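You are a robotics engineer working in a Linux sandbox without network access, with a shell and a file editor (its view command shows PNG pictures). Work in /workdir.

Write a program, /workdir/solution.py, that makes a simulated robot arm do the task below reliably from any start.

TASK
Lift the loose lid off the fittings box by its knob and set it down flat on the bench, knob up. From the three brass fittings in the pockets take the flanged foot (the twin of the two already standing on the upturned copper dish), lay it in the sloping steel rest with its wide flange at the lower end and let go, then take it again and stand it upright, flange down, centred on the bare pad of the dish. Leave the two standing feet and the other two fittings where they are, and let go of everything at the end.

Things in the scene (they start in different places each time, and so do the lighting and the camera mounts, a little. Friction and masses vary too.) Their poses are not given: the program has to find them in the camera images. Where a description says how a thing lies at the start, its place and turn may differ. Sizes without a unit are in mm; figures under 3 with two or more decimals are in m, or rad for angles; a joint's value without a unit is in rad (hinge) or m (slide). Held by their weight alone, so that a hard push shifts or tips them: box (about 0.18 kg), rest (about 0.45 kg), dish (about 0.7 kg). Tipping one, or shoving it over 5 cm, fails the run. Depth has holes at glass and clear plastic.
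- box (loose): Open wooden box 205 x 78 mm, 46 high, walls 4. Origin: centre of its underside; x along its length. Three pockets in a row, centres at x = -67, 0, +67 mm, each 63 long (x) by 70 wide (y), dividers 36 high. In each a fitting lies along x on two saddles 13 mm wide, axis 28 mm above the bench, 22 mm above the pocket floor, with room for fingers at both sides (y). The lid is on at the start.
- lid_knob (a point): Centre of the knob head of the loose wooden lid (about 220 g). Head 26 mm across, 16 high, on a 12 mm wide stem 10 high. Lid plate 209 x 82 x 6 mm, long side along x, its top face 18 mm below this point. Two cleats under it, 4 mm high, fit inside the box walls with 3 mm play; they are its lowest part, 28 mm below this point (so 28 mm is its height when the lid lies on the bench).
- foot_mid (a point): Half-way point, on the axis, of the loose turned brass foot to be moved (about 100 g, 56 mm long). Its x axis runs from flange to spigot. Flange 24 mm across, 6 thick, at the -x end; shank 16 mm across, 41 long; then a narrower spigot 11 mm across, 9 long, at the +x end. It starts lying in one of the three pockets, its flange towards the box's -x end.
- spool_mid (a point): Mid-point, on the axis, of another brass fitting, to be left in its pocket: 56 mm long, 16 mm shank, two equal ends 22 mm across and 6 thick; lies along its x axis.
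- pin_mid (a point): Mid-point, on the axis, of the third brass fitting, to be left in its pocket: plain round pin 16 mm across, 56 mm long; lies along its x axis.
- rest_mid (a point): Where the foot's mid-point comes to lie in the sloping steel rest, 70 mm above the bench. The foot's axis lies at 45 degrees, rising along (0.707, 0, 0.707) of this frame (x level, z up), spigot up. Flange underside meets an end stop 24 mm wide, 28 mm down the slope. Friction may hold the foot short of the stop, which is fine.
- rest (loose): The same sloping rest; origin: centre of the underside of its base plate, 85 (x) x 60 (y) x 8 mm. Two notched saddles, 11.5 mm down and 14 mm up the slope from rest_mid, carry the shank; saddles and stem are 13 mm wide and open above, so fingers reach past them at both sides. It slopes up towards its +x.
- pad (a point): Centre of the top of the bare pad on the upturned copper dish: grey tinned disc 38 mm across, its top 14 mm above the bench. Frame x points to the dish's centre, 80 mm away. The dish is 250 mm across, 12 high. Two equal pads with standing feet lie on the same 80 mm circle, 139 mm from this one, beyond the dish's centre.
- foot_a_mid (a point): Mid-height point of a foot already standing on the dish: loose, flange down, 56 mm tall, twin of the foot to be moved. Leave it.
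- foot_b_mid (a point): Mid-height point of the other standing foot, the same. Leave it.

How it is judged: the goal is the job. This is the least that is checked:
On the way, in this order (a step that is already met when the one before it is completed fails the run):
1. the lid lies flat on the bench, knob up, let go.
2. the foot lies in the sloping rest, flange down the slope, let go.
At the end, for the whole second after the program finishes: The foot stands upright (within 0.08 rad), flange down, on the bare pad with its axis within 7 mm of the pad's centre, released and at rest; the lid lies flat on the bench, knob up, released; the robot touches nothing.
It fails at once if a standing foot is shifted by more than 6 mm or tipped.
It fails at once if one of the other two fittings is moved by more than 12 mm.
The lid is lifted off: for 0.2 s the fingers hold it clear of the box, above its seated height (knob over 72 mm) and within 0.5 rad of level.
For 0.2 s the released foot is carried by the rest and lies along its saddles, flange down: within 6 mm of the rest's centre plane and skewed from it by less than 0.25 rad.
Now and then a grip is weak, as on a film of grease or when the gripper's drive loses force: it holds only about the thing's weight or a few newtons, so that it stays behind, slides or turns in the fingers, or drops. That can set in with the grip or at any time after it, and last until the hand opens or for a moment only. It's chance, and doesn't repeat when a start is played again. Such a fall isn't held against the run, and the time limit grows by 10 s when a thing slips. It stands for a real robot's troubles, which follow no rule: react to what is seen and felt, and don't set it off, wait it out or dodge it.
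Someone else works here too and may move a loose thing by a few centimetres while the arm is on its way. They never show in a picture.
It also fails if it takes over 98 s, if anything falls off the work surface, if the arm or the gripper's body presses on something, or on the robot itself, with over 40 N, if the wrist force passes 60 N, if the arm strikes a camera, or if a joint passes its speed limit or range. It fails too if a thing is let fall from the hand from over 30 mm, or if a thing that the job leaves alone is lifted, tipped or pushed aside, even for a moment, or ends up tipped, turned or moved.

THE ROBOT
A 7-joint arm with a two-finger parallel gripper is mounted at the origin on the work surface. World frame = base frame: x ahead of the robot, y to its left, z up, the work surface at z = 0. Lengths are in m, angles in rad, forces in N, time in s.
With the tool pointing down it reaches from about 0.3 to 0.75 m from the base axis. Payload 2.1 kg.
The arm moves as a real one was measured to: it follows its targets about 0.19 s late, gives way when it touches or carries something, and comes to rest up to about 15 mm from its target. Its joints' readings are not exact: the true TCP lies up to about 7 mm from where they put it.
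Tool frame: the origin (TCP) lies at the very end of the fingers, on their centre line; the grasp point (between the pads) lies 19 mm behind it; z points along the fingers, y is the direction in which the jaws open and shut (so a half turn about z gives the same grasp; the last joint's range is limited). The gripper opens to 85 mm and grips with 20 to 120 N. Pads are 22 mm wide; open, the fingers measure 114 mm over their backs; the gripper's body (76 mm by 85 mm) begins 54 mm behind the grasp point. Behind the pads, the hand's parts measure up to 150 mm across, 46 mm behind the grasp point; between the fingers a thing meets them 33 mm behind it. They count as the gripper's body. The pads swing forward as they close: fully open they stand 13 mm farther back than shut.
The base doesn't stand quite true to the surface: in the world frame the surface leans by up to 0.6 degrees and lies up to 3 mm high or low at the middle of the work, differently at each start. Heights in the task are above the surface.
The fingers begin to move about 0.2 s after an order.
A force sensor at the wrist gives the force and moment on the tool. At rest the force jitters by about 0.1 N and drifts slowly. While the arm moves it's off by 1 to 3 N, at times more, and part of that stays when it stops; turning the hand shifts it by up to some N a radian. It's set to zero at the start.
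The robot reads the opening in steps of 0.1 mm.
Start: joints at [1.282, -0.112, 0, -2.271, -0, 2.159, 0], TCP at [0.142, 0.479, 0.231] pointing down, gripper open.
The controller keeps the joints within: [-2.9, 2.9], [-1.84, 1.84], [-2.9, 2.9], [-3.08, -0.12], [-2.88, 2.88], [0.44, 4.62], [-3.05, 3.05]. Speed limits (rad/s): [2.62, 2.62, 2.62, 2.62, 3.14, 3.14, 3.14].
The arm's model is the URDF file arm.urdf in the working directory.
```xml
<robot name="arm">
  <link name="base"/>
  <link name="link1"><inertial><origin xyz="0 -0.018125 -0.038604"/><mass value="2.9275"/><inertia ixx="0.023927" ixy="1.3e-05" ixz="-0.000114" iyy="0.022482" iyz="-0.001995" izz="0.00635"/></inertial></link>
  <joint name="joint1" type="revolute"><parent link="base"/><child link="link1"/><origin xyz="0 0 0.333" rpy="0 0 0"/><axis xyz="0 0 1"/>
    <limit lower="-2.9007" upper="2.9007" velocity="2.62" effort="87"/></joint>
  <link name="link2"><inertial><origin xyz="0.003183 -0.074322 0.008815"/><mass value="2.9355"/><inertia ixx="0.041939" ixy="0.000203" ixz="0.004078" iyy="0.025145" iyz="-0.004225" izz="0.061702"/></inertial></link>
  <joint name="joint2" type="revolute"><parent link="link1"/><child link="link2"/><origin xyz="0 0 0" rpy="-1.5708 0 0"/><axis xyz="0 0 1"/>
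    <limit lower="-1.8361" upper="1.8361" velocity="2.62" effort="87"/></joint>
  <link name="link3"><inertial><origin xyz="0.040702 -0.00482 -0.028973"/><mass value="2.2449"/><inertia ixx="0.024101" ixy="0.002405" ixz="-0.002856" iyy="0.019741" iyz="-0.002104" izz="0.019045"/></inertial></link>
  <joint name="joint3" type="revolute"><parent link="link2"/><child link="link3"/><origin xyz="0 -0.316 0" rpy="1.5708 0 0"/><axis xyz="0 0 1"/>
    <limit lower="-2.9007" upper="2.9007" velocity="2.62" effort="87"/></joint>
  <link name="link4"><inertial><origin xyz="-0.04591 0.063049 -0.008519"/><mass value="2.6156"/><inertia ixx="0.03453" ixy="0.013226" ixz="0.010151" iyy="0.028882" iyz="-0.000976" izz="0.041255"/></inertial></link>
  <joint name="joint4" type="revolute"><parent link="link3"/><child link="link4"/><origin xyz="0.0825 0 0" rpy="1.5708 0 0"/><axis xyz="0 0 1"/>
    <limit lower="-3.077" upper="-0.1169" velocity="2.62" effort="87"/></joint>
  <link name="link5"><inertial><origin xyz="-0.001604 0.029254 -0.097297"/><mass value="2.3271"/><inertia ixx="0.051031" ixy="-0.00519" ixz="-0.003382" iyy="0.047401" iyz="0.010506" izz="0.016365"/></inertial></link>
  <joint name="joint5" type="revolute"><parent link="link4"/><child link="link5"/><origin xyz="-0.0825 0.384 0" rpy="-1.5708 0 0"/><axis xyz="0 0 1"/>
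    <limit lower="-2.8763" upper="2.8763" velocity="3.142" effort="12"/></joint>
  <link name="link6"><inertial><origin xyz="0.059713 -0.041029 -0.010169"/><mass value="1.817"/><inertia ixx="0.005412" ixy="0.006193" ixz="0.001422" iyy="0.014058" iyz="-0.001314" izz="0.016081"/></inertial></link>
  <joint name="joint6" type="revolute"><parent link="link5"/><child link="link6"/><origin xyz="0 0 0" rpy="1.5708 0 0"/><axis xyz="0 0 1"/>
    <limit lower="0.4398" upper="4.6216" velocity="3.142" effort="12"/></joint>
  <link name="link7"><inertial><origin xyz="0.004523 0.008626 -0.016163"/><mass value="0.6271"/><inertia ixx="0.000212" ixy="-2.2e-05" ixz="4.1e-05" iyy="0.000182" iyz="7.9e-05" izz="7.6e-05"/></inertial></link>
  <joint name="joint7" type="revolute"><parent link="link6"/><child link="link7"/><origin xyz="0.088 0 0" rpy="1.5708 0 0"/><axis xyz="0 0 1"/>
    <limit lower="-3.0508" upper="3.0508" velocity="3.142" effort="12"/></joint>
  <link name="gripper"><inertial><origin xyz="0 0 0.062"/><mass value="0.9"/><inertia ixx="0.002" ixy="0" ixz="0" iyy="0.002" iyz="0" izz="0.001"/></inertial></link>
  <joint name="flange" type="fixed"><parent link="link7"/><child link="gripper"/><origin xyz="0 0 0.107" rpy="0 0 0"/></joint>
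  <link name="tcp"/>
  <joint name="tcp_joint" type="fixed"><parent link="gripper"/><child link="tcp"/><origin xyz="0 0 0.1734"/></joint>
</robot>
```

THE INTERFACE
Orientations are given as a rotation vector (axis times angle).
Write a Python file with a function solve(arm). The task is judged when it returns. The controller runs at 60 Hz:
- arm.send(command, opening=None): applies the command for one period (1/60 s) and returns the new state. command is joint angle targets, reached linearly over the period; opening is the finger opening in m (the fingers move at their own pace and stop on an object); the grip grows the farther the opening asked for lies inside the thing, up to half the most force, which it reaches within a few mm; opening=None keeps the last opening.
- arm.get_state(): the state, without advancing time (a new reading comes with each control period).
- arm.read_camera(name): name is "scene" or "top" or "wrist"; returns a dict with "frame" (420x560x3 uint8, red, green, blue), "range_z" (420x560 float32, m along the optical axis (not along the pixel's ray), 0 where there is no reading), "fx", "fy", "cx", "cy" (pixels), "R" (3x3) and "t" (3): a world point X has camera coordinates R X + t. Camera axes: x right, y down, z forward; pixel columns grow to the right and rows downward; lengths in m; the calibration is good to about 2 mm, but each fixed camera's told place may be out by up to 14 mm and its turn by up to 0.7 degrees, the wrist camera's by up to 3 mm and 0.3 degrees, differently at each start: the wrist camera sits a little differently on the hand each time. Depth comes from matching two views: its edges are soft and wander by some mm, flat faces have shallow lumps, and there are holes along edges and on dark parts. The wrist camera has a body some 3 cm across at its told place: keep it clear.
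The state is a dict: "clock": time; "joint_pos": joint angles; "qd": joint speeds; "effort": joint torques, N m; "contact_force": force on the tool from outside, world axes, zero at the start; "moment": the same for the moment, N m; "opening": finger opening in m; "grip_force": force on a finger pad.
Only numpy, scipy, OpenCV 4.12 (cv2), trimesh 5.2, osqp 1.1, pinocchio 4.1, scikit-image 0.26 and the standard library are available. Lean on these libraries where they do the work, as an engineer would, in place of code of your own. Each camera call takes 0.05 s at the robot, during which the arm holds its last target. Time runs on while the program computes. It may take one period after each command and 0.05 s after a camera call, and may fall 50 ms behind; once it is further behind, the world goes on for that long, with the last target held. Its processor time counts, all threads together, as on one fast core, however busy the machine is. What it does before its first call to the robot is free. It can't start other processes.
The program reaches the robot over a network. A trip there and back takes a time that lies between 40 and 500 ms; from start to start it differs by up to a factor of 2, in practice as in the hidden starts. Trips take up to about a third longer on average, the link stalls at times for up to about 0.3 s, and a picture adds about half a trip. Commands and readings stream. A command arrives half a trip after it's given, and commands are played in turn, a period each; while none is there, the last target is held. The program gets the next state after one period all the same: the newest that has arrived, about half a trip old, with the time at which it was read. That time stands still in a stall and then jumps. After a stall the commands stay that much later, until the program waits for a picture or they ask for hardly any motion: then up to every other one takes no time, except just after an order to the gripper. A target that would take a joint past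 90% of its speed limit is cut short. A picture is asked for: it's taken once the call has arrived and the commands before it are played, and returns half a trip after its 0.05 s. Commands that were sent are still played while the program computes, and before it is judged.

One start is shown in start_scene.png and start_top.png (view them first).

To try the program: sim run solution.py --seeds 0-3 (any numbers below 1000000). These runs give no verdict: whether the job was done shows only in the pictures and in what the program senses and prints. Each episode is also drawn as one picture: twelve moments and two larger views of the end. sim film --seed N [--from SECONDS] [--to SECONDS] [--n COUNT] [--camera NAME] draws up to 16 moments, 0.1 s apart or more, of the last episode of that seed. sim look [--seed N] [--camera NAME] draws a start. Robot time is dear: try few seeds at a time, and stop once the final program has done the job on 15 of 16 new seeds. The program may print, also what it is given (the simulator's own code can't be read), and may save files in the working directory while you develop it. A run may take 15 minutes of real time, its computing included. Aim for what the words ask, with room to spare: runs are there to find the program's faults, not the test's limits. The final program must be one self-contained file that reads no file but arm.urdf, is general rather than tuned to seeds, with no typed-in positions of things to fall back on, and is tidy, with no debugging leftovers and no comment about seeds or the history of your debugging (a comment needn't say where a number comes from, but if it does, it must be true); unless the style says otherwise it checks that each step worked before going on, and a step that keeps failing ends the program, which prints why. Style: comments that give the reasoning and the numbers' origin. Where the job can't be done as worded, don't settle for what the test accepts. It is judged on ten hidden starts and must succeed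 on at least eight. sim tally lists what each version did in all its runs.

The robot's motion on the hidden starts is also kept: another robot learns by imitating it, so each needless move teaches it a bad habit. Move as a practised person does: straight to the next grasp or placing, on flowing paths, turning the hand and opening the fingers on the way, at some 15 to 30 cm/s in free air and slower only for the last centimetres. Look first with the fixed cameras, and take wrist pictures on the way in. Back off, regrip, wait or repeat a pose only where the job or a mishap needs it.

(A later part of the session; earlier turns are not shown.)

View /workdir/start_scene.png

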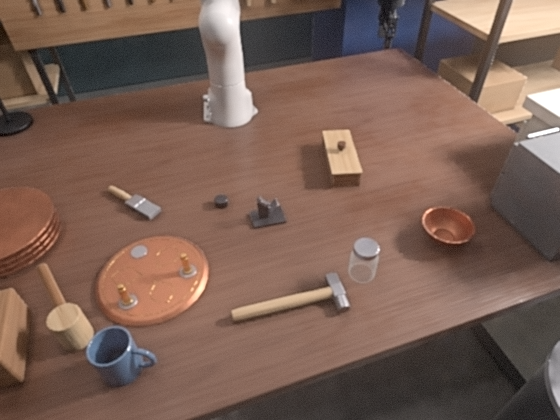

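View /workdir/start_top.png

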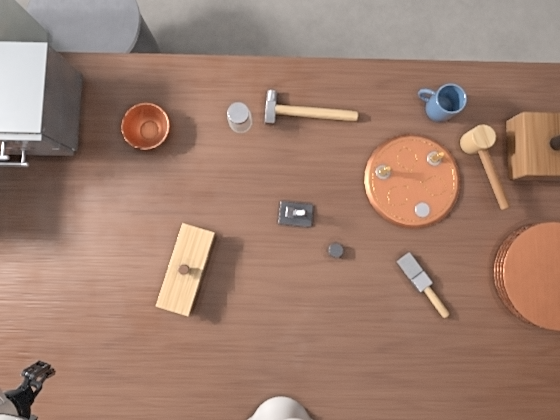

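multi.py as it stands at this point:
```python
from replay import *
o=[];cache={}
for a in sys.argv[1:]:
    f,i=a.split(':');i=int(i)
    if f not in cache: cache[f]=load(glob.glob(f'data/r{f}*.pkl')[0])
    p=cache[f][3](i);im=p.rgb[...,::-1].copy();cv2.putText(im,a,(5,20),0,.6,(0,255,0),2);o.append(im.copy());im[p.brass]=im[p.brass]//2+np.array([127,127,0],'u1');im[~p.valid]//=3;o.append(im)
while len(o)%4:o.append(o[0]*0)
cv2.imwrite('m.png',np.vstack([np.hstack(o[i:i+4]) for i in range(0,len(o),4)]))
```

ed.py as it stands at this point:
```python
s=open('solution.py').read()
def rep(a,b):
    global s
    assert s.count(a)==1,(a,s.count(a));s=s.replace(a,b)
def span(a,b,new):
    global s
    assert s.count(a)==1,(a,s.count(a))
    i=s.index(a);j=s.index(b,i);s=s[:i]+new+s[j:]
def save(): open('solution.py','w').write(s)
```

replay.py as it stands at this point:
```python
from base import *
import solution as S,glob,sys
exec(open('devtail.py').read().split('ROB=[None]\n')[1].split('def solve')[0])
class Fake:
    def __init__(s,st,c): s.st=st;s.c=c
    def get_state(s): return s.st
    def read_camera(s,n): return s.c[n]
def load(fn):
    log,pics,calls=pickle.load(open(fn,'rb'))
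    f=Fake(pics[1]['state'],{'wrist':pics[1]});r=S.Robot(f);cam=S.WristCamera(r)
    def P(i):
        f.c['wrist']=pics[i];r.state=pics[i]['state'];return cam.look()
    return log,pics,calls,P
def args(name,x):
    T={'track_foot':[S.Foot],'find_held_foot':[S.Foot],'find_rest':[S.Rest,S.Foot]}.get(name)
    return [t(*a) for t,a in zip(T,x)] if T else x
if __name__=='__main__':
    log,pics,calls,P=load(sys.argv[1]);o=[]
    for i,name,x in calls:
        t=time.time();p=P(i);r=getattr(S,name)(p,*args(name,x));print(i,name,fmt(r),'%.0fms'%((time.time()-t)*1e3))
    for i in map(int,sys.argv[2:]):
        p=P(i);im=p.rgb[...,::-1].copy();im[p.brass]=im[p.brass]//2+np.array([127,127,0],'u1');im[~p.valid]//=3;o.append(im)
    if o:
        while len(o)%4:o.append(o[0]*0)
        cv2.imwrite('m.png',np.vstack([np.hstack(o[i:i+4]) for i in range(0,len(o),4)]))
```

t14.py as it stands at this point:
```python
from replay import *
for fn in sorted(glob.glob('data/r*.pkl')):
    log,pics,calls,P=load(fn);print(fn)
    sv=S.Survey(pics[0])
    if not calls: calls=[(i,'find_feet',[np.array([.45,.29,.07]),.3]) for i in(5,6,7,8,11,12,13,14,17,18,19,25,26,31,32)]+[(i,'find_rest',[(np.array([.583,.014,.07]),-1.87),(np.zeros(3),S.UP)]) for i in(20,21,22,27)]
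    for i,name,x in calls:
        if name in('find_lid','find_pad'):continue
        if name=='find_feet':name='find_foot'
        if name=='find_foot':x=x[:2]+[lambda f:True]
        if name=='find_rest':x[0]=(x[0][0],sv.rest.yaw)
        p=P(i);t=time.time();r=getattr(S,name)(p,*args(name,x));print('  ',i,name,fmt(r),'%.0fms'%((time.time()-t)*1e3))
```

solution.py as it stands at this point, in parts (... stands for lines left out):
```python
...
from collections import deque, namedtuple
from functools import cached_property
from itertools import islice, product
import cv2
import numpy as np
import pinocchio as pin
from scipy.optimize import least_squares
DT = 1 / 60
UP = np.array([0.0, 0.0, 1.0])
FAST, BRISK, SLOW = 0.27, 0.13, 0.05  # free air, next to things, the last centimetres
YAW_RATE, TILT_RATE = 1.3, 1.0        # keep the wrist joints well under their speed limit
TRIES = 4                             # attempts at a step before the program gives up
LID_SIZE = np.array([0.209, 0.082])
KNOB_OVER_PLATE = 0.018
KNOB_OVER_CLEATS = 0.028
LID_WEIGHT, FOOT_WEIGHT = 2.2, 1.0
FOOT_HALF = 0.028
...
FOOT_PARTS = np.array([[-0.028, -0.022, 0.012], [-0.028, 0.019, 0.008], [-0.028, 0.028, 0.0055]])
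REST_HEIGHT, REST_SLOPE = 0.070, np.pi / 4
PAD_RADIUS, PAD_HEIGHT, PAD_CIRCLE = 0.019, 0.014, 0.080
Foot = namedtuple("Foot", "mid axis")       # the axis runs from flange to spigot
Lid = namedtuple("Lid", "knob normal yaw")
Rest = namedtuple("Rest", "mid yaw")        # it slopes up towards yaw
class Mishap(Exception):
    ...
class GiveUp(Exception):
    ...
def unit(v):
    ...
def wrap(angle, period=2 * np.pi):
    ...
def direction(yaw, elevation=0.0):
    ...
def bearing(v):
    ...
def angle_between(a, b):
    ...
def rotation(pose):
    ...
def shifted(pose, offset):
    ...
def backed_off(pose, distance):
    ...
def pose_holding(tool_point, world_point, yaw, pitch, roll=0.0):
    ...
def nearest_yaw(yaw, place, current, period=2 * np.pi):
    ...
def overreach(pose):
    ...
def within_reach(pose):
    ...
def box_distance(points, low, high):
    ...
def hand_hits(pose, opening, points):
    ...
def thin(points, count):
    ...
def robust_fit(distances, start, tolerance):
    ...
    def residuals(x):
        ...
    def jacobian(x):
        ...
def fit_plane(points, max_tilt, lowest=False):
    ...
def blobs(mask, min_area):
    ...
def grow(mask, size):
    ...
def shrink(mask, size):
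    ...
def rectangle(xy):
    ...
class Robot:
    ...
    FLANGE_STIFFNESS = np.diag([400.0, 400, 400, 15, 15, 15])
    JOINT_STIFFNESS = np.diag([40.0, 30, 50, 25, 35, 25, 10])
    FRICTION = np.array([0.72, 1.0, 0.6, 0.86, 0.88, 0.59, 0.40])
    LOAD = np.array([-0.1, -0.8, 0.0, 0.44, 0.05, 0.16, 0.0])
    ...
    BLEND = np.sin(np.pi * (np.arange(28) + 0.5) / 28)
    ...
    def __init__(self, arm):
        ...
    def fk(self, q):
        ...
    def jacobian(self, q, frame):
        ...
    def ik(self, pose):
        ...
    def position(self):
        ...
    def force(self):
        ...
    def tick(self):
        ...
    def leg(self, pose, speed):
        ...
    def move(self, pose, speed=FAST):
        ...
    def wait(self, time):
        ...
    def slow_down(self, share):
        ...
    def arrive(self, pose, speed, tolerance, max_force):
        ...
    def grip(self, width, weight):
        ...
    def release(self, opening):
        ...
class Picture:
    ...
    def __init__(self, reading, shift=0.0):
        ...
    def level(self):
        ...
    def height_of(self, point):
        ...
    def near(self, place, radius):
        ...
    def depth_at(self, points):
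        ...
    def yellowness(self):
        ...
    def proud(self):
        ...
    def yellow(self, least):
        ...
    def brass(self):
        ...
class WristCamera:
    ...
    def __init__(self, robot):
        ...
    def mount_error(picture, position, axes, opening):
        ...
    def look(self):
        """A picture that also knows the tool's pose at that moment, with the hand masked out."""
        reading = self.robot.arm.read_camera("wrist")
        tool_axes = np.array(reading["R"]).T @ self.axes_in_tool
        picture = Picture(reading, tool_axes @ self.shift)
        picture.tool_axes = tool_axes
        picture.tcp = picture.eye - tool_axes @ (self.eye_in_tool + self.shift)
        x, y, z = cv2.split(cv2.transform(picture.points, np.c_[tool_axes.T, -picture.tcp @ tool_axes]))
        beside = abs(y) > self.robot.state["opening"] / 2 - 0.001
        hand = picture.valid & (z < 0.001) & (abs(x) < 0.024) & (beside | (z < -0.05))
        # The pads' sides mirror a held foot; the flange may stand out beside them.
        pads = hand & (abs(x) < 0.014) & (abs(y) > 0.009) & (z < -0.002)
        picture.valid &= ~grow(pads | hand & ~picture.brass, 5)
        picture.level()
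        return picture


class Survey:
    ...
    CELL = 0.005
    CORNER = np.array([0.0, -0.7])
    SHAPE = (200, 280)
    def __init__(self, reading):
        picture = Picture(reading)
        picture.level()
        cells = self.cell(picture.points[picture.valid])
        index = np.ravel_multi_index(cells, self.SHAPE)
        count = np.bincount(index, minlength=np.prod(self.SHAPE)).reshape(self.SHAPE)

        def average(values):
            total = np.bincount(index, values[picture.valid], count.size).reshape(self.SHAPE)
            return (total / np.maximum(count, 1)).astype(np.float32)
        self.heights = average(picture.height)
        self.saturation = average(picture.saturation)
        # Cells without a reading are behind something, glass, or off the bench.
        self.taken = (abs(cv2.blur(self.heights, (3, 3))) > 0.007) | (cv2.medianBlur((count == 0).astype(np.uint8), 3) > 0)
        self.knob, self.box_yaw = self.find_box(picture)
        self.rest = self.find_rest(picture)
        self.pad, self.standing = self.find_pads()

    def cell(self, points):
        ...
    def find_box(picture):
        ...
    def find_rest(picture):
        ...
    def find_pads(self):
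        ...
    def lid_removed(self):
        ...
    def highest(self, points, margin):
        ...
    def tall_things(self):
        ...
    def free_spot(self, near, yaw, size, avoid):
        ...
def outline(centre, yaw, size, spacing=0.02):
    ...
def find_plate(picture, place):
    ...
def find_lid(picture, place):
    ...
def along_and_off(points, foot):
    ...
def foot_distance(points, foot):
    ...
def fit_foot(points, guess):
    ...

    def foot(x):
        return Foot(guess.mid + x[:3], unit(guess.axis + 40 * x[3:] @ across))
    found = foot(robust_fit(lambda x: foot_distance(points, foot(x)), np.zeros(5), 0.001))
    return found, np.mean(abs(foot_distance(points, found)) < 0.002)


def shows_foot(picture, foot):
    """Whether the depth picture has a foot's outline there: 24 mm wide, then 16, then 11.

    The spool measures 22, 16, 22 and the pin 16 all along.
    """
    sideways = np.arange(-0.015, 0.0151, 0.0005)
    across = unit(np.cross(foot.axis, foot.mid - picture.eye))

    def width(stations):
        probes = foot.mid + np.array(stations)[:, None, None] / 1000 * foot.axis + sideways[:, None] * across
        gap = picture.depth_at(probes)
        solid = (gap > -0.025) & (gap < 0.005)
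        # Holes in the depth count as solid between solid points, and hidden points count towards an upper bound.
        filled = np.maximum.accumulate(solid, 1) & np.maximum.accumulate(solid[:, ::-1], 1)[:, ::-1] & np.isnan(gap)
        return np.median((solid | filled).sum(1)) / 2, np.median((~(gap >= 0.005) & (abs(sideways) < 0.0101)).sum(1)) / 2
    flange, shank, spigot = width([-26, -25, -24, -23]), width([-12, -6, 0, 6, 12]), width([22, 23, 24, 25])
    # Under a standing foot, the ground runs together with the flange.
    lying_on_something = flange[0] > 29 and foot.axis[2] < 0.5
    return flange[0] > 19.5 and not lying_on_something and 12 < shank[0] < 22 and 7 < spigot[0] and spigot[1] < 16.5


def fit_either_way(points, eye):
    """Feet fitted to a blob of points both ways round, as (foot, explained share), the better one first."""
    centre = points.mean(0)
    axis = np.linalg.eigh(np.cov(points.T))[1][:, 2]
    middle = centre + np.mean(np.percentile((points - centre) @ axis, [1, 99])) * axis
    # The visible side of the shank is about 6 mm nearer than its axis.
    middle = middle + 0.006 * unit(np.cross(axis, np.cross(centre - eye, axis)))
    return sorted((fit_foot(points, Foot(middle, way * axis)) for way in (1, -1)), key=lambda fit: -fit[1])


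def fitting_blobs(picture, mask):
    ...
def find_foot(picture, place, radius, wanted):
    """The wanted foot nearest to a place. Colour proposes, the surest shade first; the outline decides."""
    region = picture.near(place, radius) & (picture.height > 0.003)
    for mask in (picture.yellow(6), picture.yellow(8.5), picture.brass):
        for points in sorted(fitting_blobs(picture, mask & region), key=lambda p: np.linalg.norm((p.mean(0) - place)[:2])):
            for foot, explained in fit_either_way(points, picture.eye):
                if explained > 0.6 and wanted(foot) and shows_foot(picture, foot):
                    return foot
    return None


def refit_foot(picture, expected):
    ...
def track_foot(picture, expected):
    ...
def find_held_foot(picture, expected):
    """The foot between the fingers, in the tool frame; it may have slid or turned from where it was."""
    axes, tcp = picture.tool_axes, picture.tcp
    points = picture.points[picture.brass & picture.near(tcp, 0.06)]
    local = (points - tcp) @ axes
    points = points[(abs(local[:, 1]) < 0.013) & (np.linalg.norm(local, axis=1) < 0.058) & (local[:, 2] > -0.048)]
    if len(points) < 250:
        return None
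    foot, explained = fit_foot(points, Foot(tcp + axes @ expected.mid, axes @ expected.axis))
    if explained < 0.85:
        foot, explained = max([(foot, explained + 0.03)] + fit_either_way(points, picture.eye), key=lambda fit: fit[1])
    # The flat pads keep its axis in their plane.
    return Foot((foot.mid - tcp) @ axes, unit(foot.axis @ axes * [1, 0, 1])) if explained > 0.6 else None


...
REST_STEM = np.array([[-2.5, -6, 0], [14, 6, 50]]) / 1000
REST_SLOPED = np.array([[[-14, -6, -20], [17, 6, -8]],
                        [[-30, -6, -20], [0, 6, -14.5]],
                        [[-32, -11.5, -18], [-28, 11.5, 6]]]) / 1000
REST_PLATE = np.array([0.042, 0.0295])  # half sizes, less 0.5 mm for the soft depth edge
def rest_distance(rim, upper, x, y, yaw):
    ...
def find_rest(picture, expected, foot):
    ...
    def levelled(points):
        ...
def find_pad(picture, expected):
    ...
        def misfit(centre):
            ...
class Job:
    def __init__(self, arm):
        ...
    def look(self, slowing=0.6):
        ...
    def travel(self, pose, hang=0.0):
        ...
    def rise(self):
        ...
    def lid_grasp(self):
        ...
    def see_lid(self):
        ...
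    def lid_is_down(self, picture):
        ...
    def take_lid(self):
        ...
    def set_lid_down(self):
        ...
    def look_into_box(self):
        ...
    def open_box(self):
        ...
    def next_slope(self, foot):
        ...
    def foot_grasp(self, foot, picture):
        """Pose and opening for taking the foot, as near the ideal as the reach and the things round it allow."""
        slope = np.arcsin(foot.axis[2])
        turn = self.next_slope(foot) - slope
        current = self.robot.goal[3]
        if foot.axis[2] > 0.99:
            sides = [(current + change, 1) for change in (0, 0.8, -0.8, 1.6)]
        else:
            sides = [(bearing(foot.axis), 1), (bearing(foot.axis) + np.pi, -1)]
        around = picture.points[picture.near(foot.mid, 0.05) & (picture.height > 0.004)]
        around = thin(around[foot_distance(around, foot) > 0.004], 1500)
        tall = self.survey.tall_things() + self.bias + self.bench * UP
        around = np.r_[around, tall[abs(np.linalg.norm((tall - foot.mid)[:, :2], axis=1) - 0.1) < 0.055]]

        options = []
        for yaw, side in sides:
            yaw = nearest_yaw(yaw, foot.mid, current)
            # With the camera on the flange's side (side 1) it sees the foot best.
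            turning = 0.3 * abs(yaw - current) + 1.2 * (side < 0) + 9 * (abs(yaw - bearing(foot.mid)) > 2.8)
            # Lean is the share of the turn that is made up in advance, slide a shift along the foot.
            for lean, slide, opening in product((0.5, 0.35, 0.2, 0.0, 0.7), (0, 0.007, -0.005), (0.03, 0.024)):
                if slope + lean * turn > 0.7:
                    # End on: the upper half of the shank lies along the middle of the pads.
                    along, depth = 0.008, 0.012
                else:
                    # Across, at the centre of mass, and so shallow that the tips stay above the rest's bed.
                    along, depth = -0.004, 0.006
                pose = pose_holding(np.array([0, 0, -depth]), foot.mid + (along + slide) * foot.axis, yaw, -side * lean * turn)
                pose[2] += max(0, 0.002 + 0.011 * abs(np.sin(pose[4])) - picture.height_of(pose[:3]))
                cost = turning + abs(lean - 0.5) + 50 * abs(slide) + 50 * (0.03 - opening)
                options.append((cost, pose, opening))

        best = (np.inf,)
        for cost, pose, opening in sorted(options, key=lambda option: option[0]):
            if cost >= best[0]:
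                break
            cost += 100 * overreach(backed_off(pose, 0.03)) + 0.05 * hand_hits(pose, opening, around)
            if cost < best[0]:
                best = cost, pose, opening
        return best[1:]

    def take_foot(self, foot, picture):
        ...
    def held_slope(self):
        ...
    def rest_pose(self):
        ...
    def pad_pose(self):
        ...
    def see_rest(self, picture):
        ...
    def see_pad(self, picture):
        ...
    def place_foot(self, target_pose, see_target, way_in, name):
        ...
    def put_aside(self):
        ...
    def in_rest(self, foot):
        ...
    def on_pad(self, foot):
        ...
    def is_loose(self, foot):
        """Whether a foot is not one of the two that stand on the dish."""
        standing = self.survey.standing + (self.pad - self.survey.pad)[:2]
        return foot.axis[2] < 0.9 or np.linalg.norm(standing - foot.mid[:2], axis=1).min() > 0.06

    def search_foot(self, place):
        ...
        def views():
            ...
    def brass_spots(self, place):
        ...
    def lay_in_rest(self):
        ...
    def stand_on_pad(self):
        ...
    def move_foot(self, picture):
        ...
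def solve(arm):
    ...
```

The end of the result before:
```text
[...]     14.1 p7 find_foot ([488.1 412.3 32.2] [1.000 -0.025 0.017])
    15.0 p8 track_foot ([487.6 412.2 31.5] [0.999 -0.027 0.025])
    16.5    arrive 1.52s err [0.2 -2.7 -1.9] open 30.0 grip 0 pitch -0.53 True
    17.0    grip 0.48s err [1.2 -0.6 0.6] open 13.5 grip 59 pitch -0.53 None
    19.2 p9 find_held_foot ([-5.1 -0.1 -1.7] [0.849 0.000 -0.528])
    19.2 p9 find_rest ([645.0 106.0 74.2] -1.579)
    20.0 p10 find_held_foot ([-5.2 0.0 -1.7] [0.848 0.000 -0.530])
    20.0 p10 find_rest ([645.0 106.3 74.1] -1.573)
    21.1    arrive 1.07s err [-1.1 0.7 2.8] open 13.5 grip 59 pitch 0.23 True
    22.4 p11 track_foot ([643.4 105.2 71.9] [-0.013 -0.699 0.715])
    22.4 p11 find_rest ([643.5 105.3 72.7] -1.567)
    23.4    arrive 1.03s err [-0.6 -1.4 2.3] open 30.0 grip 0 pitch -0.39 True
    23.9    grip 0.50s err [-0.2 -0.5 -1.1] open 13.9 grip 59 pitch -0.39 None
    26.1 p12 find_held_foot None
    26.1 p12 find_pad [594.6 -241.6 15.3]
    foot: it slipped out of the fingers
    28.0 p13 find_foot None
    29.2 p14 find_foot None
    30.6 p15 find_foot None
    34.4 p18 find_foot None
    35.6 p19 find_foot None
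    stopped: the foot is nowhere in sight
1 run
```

```bash
cd /workdir; python3 multi.py 479:8 479:12 479:13 479:14 479:15 479:18 588:10 530:11
```

View /workdir/m.png

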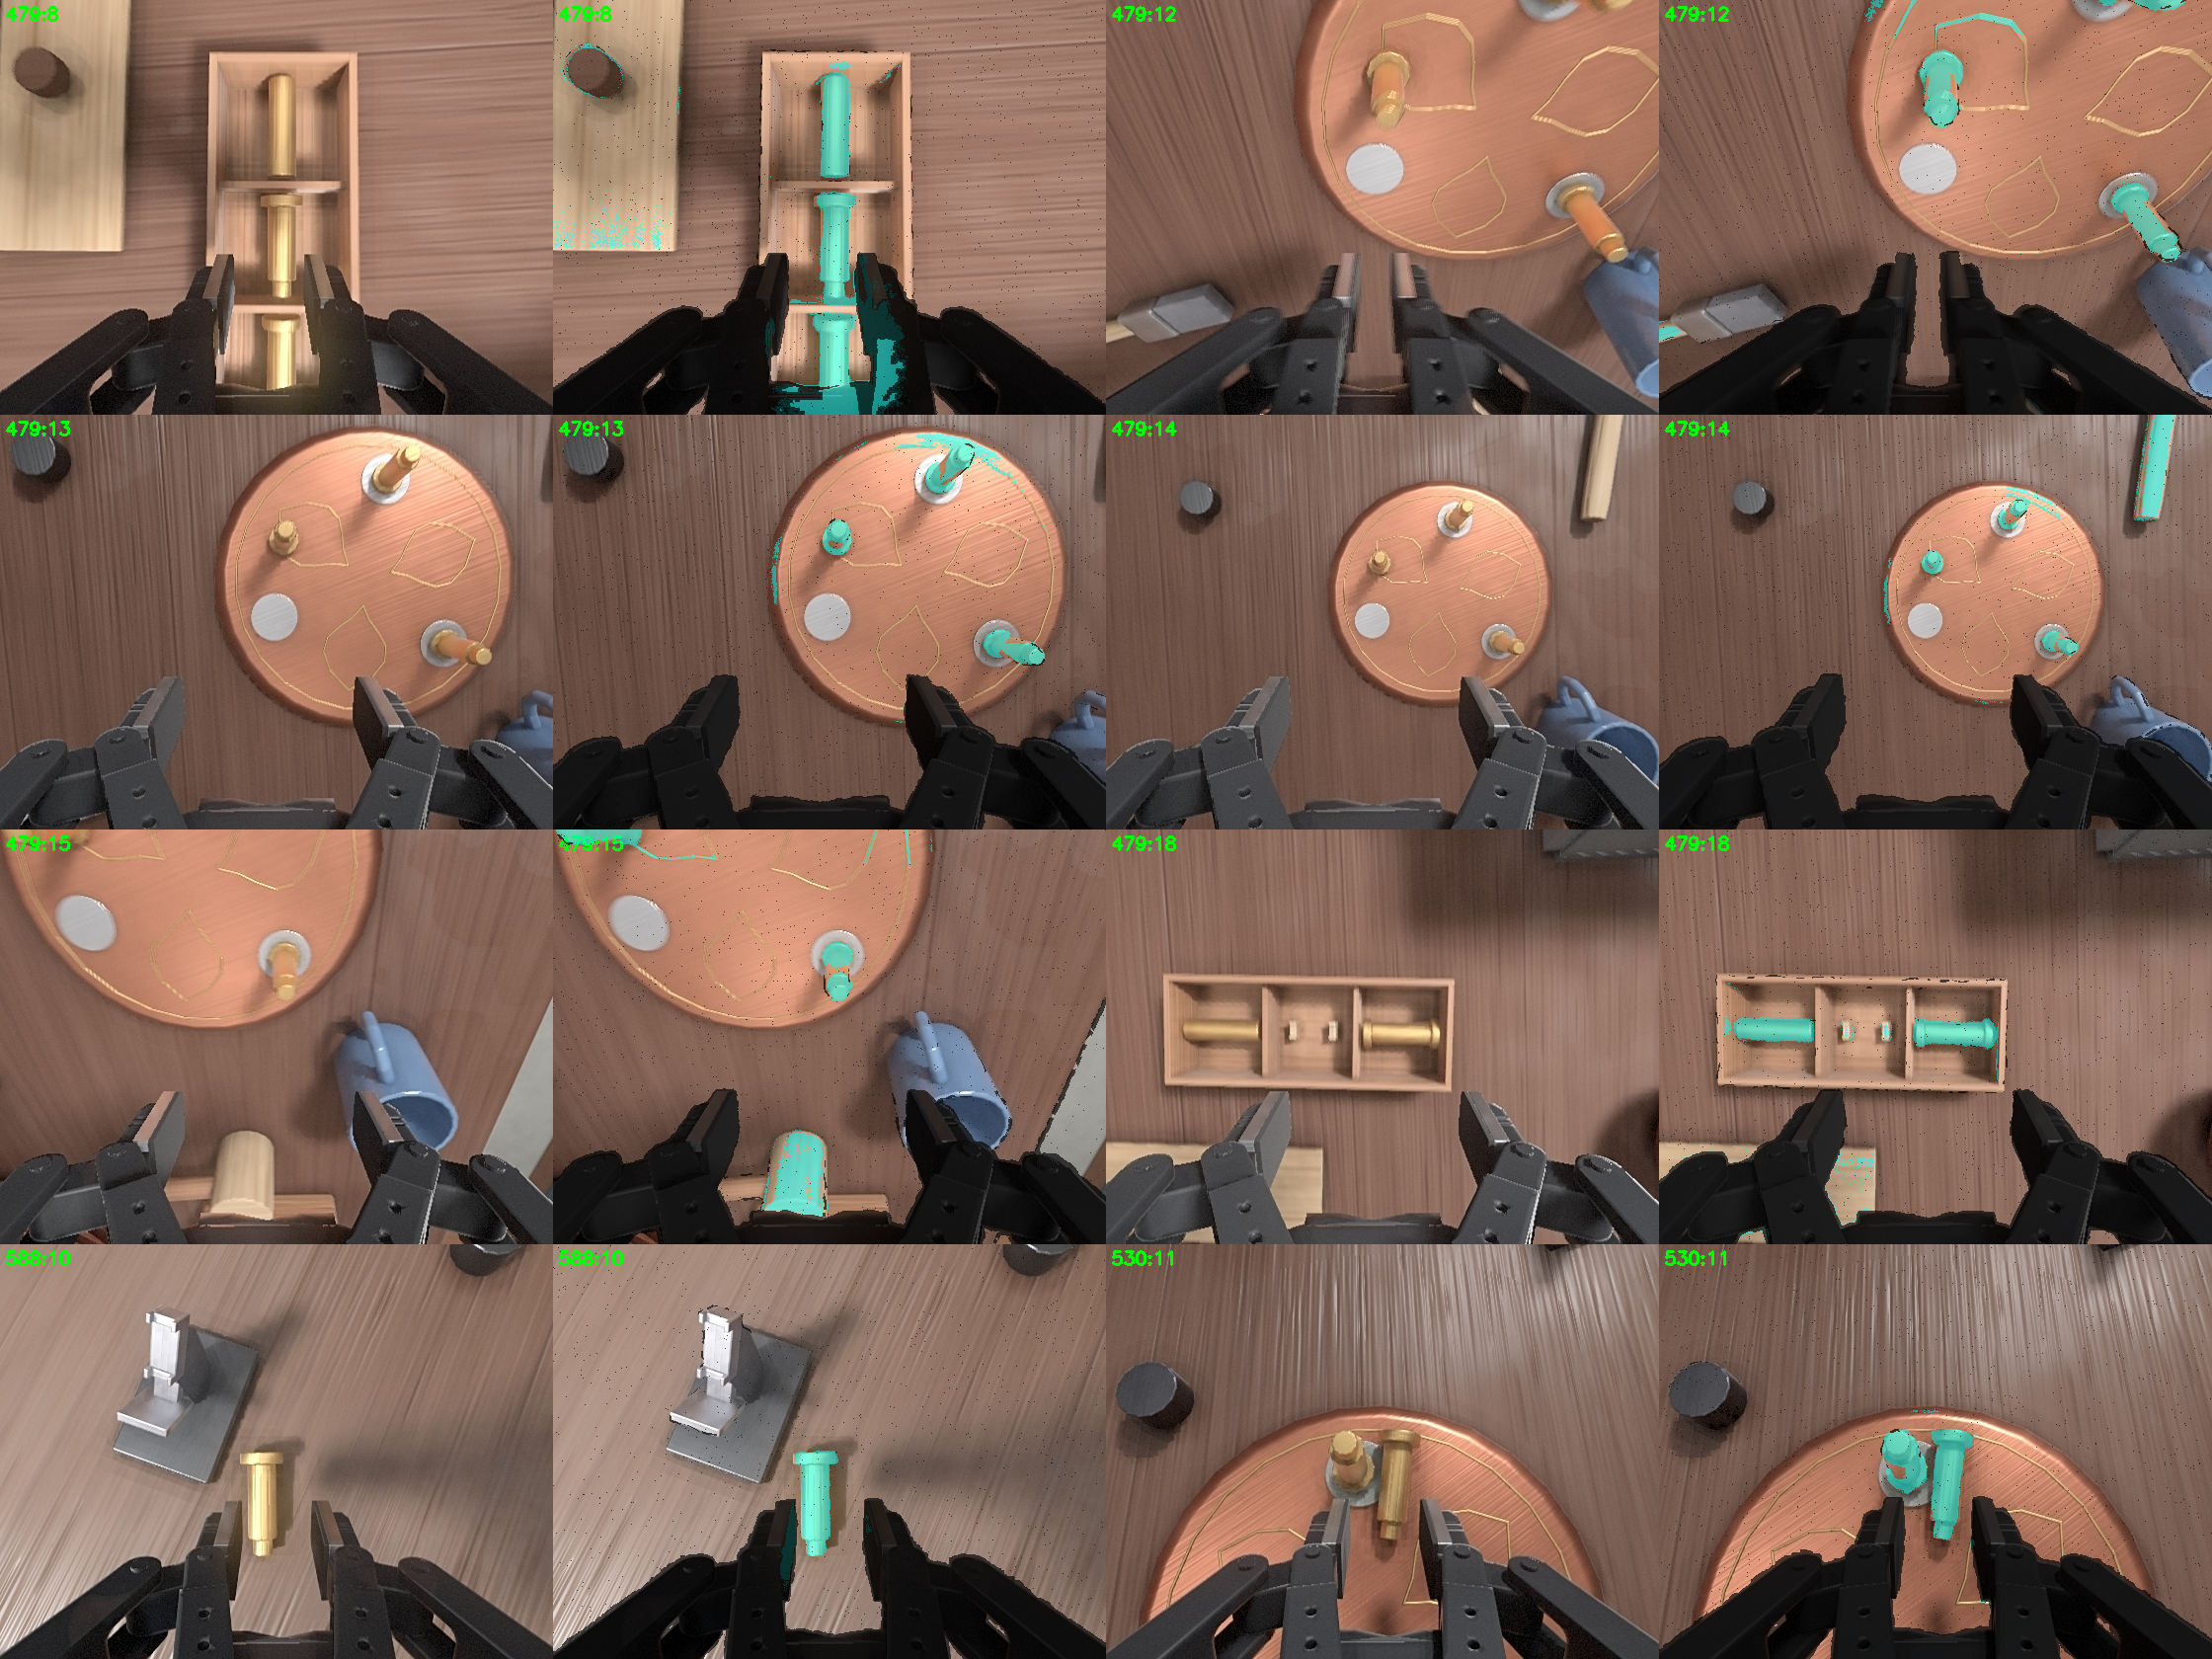

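```bash
cd /workdir; python3 - <<'E'
from ed import *
span("        # The pads' sides mirror","        picture.level()\n        return picture",'''        # A held foot's flange is wider than the opening, and may stand out beside the pads.
        flange = picture.brass & (abs(y) < 0.0135) & (z > -0.05) & ((abs(x) > 0.014) | (abs(y) < 0.009) | (z > -0.002))
        picture.valid &= ~grow(hand & ~flange, 5)
''')
rep('''    sideways = np.arange(-0.015, 0.0151, 0.0005)
''','''    if foot.axis[2] > 0.95:
        return shows_standing_foot(picture, foot)
    sideways = np.arange(-0.015, 0.0151, 0.0005)
''')
rep('''    # Under a standing foot, the ground runs together with the flange.
    lying_on_something = flange[0] > 29 and foot.axis[2] < 0.5
    return flange[0] > 19.5 and not lying_on_something and 12''','''    return 19.5 < flange[0] < 29 and 12''')
rep("def shows_foot(",'''def shows_standing_foot(picture, foot):
    """Seen from above a foot has little outline, but it is a thin post with its tip 56 mm over the ground."""
    ring = np.array([direction(angle) for angle in np.linspace(0, 2 * np.pi, 16, endpoint=False)])
    tip = picture.depth_at(foot.mid + FOOT_HALF * foot.axis + 0.002 * ring)
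    round_tip = picture.depth_at(foot.mid + FOOT_HALF * foot.axis + 0.012 * ring)
    ground = picture.depth_at(foot.mid - FOOT_HALF * foot.axis + 0.016 * ring)
    return np.mean(abs(tip) < 0.005) > 0.5 and np.mean(round_tip > 0.015) > 0.5 and np.mean(abs(ground) < 0.006) > 0.3


def shows_foot(''')
rep('''    return sorted((fit_foot(points, Foot(middle, way * axis)) for way in (1, -1)), key=lambda fit: -fit[1])
''','''    guesses = [Foot(middle, axis), Foot(middle, -axis)]
    if abs(axis[2]) > 0.8:
        tip = points[points[:, 2] > np.percentile(points[:, 2], 98) - 0.003].mean(0)
        guesses.append(Foot(tip - FOOT_HALF * UP, UP))
    return sorted((fit_foot(points, guess) for guess in guesses), key=lambda fit: -fit[1])
''')
rep("def fit_either_way(","def fit_feet(") 
import ed
ed.s=ed.s.replace("fit_either_way","fit_feet")
rep('''"""Feet fitted to a blob of points both ways round, as (foot, explained share), the better one first."""''','''"""Feet fitted to a blob of points in each way it might lie, as (foot, explained share), best first."""''')
rep('''    # The flat pads keep its axis in their plane.
    return Foot((foot.mid - tcp) @ axes, unit(foot.axis @ axes * [1, 0, 1])) if explained > 0.6 else None
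''','''    # The flat pads keep its axis in their plane.
    held = Foot((foot.mid - tcp) @ axes, unit(foot.axis @ axes * [1, 0, 1]))
    return held if explained > 0.6 and abs(held.mid[1]) < 0.004 and np.linalg.norm(held.mid) < 0.045 else None
''')
rep('''                pose[2] += max(0, 0.002 + 0.011 * abs(np.sin(pose[4])) - picture.height_of(pose[:3]))
                cost = turning + abs(lean - 0.5) + 50 * abs(slide) + 50 * (0.03 - opening)
                options.append((cost, pose, opening))
''','''                # The pads' lower corner stays 2 mm off the bench, at the price of a shallower grip.
                raised = max(0, 0.002 + 0.011 * abs(np.sin(pose[4])) - picture.height_of(pose[:3]))
                cost = turning + abs(lean - 0.5) + 50 * abs(slide) + 50 * (0.03 - opening) + 80 * raised
                options.append((cost, shifted(pose, raised * UP), opening))
''')
rep("0.05 * hand_hits(pose, opening, around)","0.05 * max(hand_hits(pose, opening, around) - 2, 0)")
rep("return foot.axis[2] < 0.9 or np.linalg.norm(standing - foot.mid[:2], axis=1).min() > 0.06","return abs(foot.axis[2]) < 0.9 or np.linalg.norm(standing - foot.mid[:2], axis=1).min() > 0.05")
save()
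E
cat > regress.py <<'E'
from replay import *
import collections
cnt=collections.Counter()
for fn in sorted(glob.glob('data/r*.pkl')):
    log,pics,calls,P=load(fn);sv=S.Survey(pics[0]);prev={}
    for i,name,x in calls:
        if name=='find_feet':name='find_foot'
        if name=='find_foot':x=x[:2]+[lambda f:True]
        if name=='find_rest':x[0]=(x[0][0],sv.rest.yaw)
        p=P(i);r=getattr(S,name)(p,*args(name,x));cnt[name,r is not None]+=1
        if r is None or fn[6:9] in sys.argv[1:]:print(fn,i,name,fmt(r))
print(sorted(cnt.items()))
E
python3 regress.py 479
```

```text
data/r407_292.pkl 5 find_foot None
data/r479_420.pkl 2 find_lid ([483.6 414.6 76.1] [-0.022 -0.001 1.000] 3.108)
data/r479_420.pkl 3 find_lid ([484.0 414.2 75.5] [-0.021 -0.004 1.000] 3.110)
data/r479_420.pkl 4 find_lid ([485.1 413.8 75.5] [-0.021 0.000 1.000] 3.105)
data/r479_420.pkl 5 find_lid ([484.9 414.2 75.4] [-0.022 -0.000 1.000] 3.108)
data/r479_420.pkl 7 find_foot ([488.1 412.4 32.2] [1.000 -0.025 0.017])
data/r479_420.pkl 8 track_foot ([487.4 412.2 31.6] [0.999 -0.030 0.026])
data/r479_420.pkl 9 find_held_foot ([-5.1 -0.1 -1.7] [0.849 0.000 -0.528])
data/r479_420.pkl 9 find_rest ([645.0 106.0 74.2] -1.579)
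data/r479_420.pkl 10 find_held_foot ([-5.0 0.0 -1.8] [0.850 0.000 -0.527])
data/r479_420.pkl 10 find_rest ([645.1 106.3 74.1] -1.572)
data/r479_420.pkl 11 track_foot ([643.4 105.2 71.9] [-0.013 -0.699 0.715])
data/r479_420.pkl 11 find_rest ([643.5 105.3 72.7] -1.566)
data/r479_420.pkl 12 find_held_foot None
data/r479_420.pkl 12 find_pad [594.6 -241.6 15.3]
data/r479_420.pkl 13 find_foot ([601.4 -182.6 38.8] [-0.030 -0.003 1.000])
data/r479_420.pkl 14 find_foot ([600.7 -186.2 37.9] [-0.037 0.004 0.999])
data/r479_420.pkl 15 find_foot ([728.9 -271.3 44.5] [0.037 0.029 0.999])
data/r479_420.pkl 18 find_foot None
data/r479_420.pkl 19 find_foot None
data/r540_395.pkl 5 find_foot None
data/r547_454.pkl 14 find_held_foot None
data/r588_386.pkl 8 find_held_foot None
data/r588_386.pkl 15 find_held_foot None
data/r618_214.pkl 5 find_foot None
data/r620_370.pkl 5 find_lid None
[(('find_foot', False), 5), (('find_foot', True), 30), (('find_held_foot', False), 4), (('find_held_foot', True), 72), (('find_lid', False), 1), (('find_lid', True), 50), (('find_pad', True), 49), (('find_rest', True), 62), (('track_foot', True), 57)]
```

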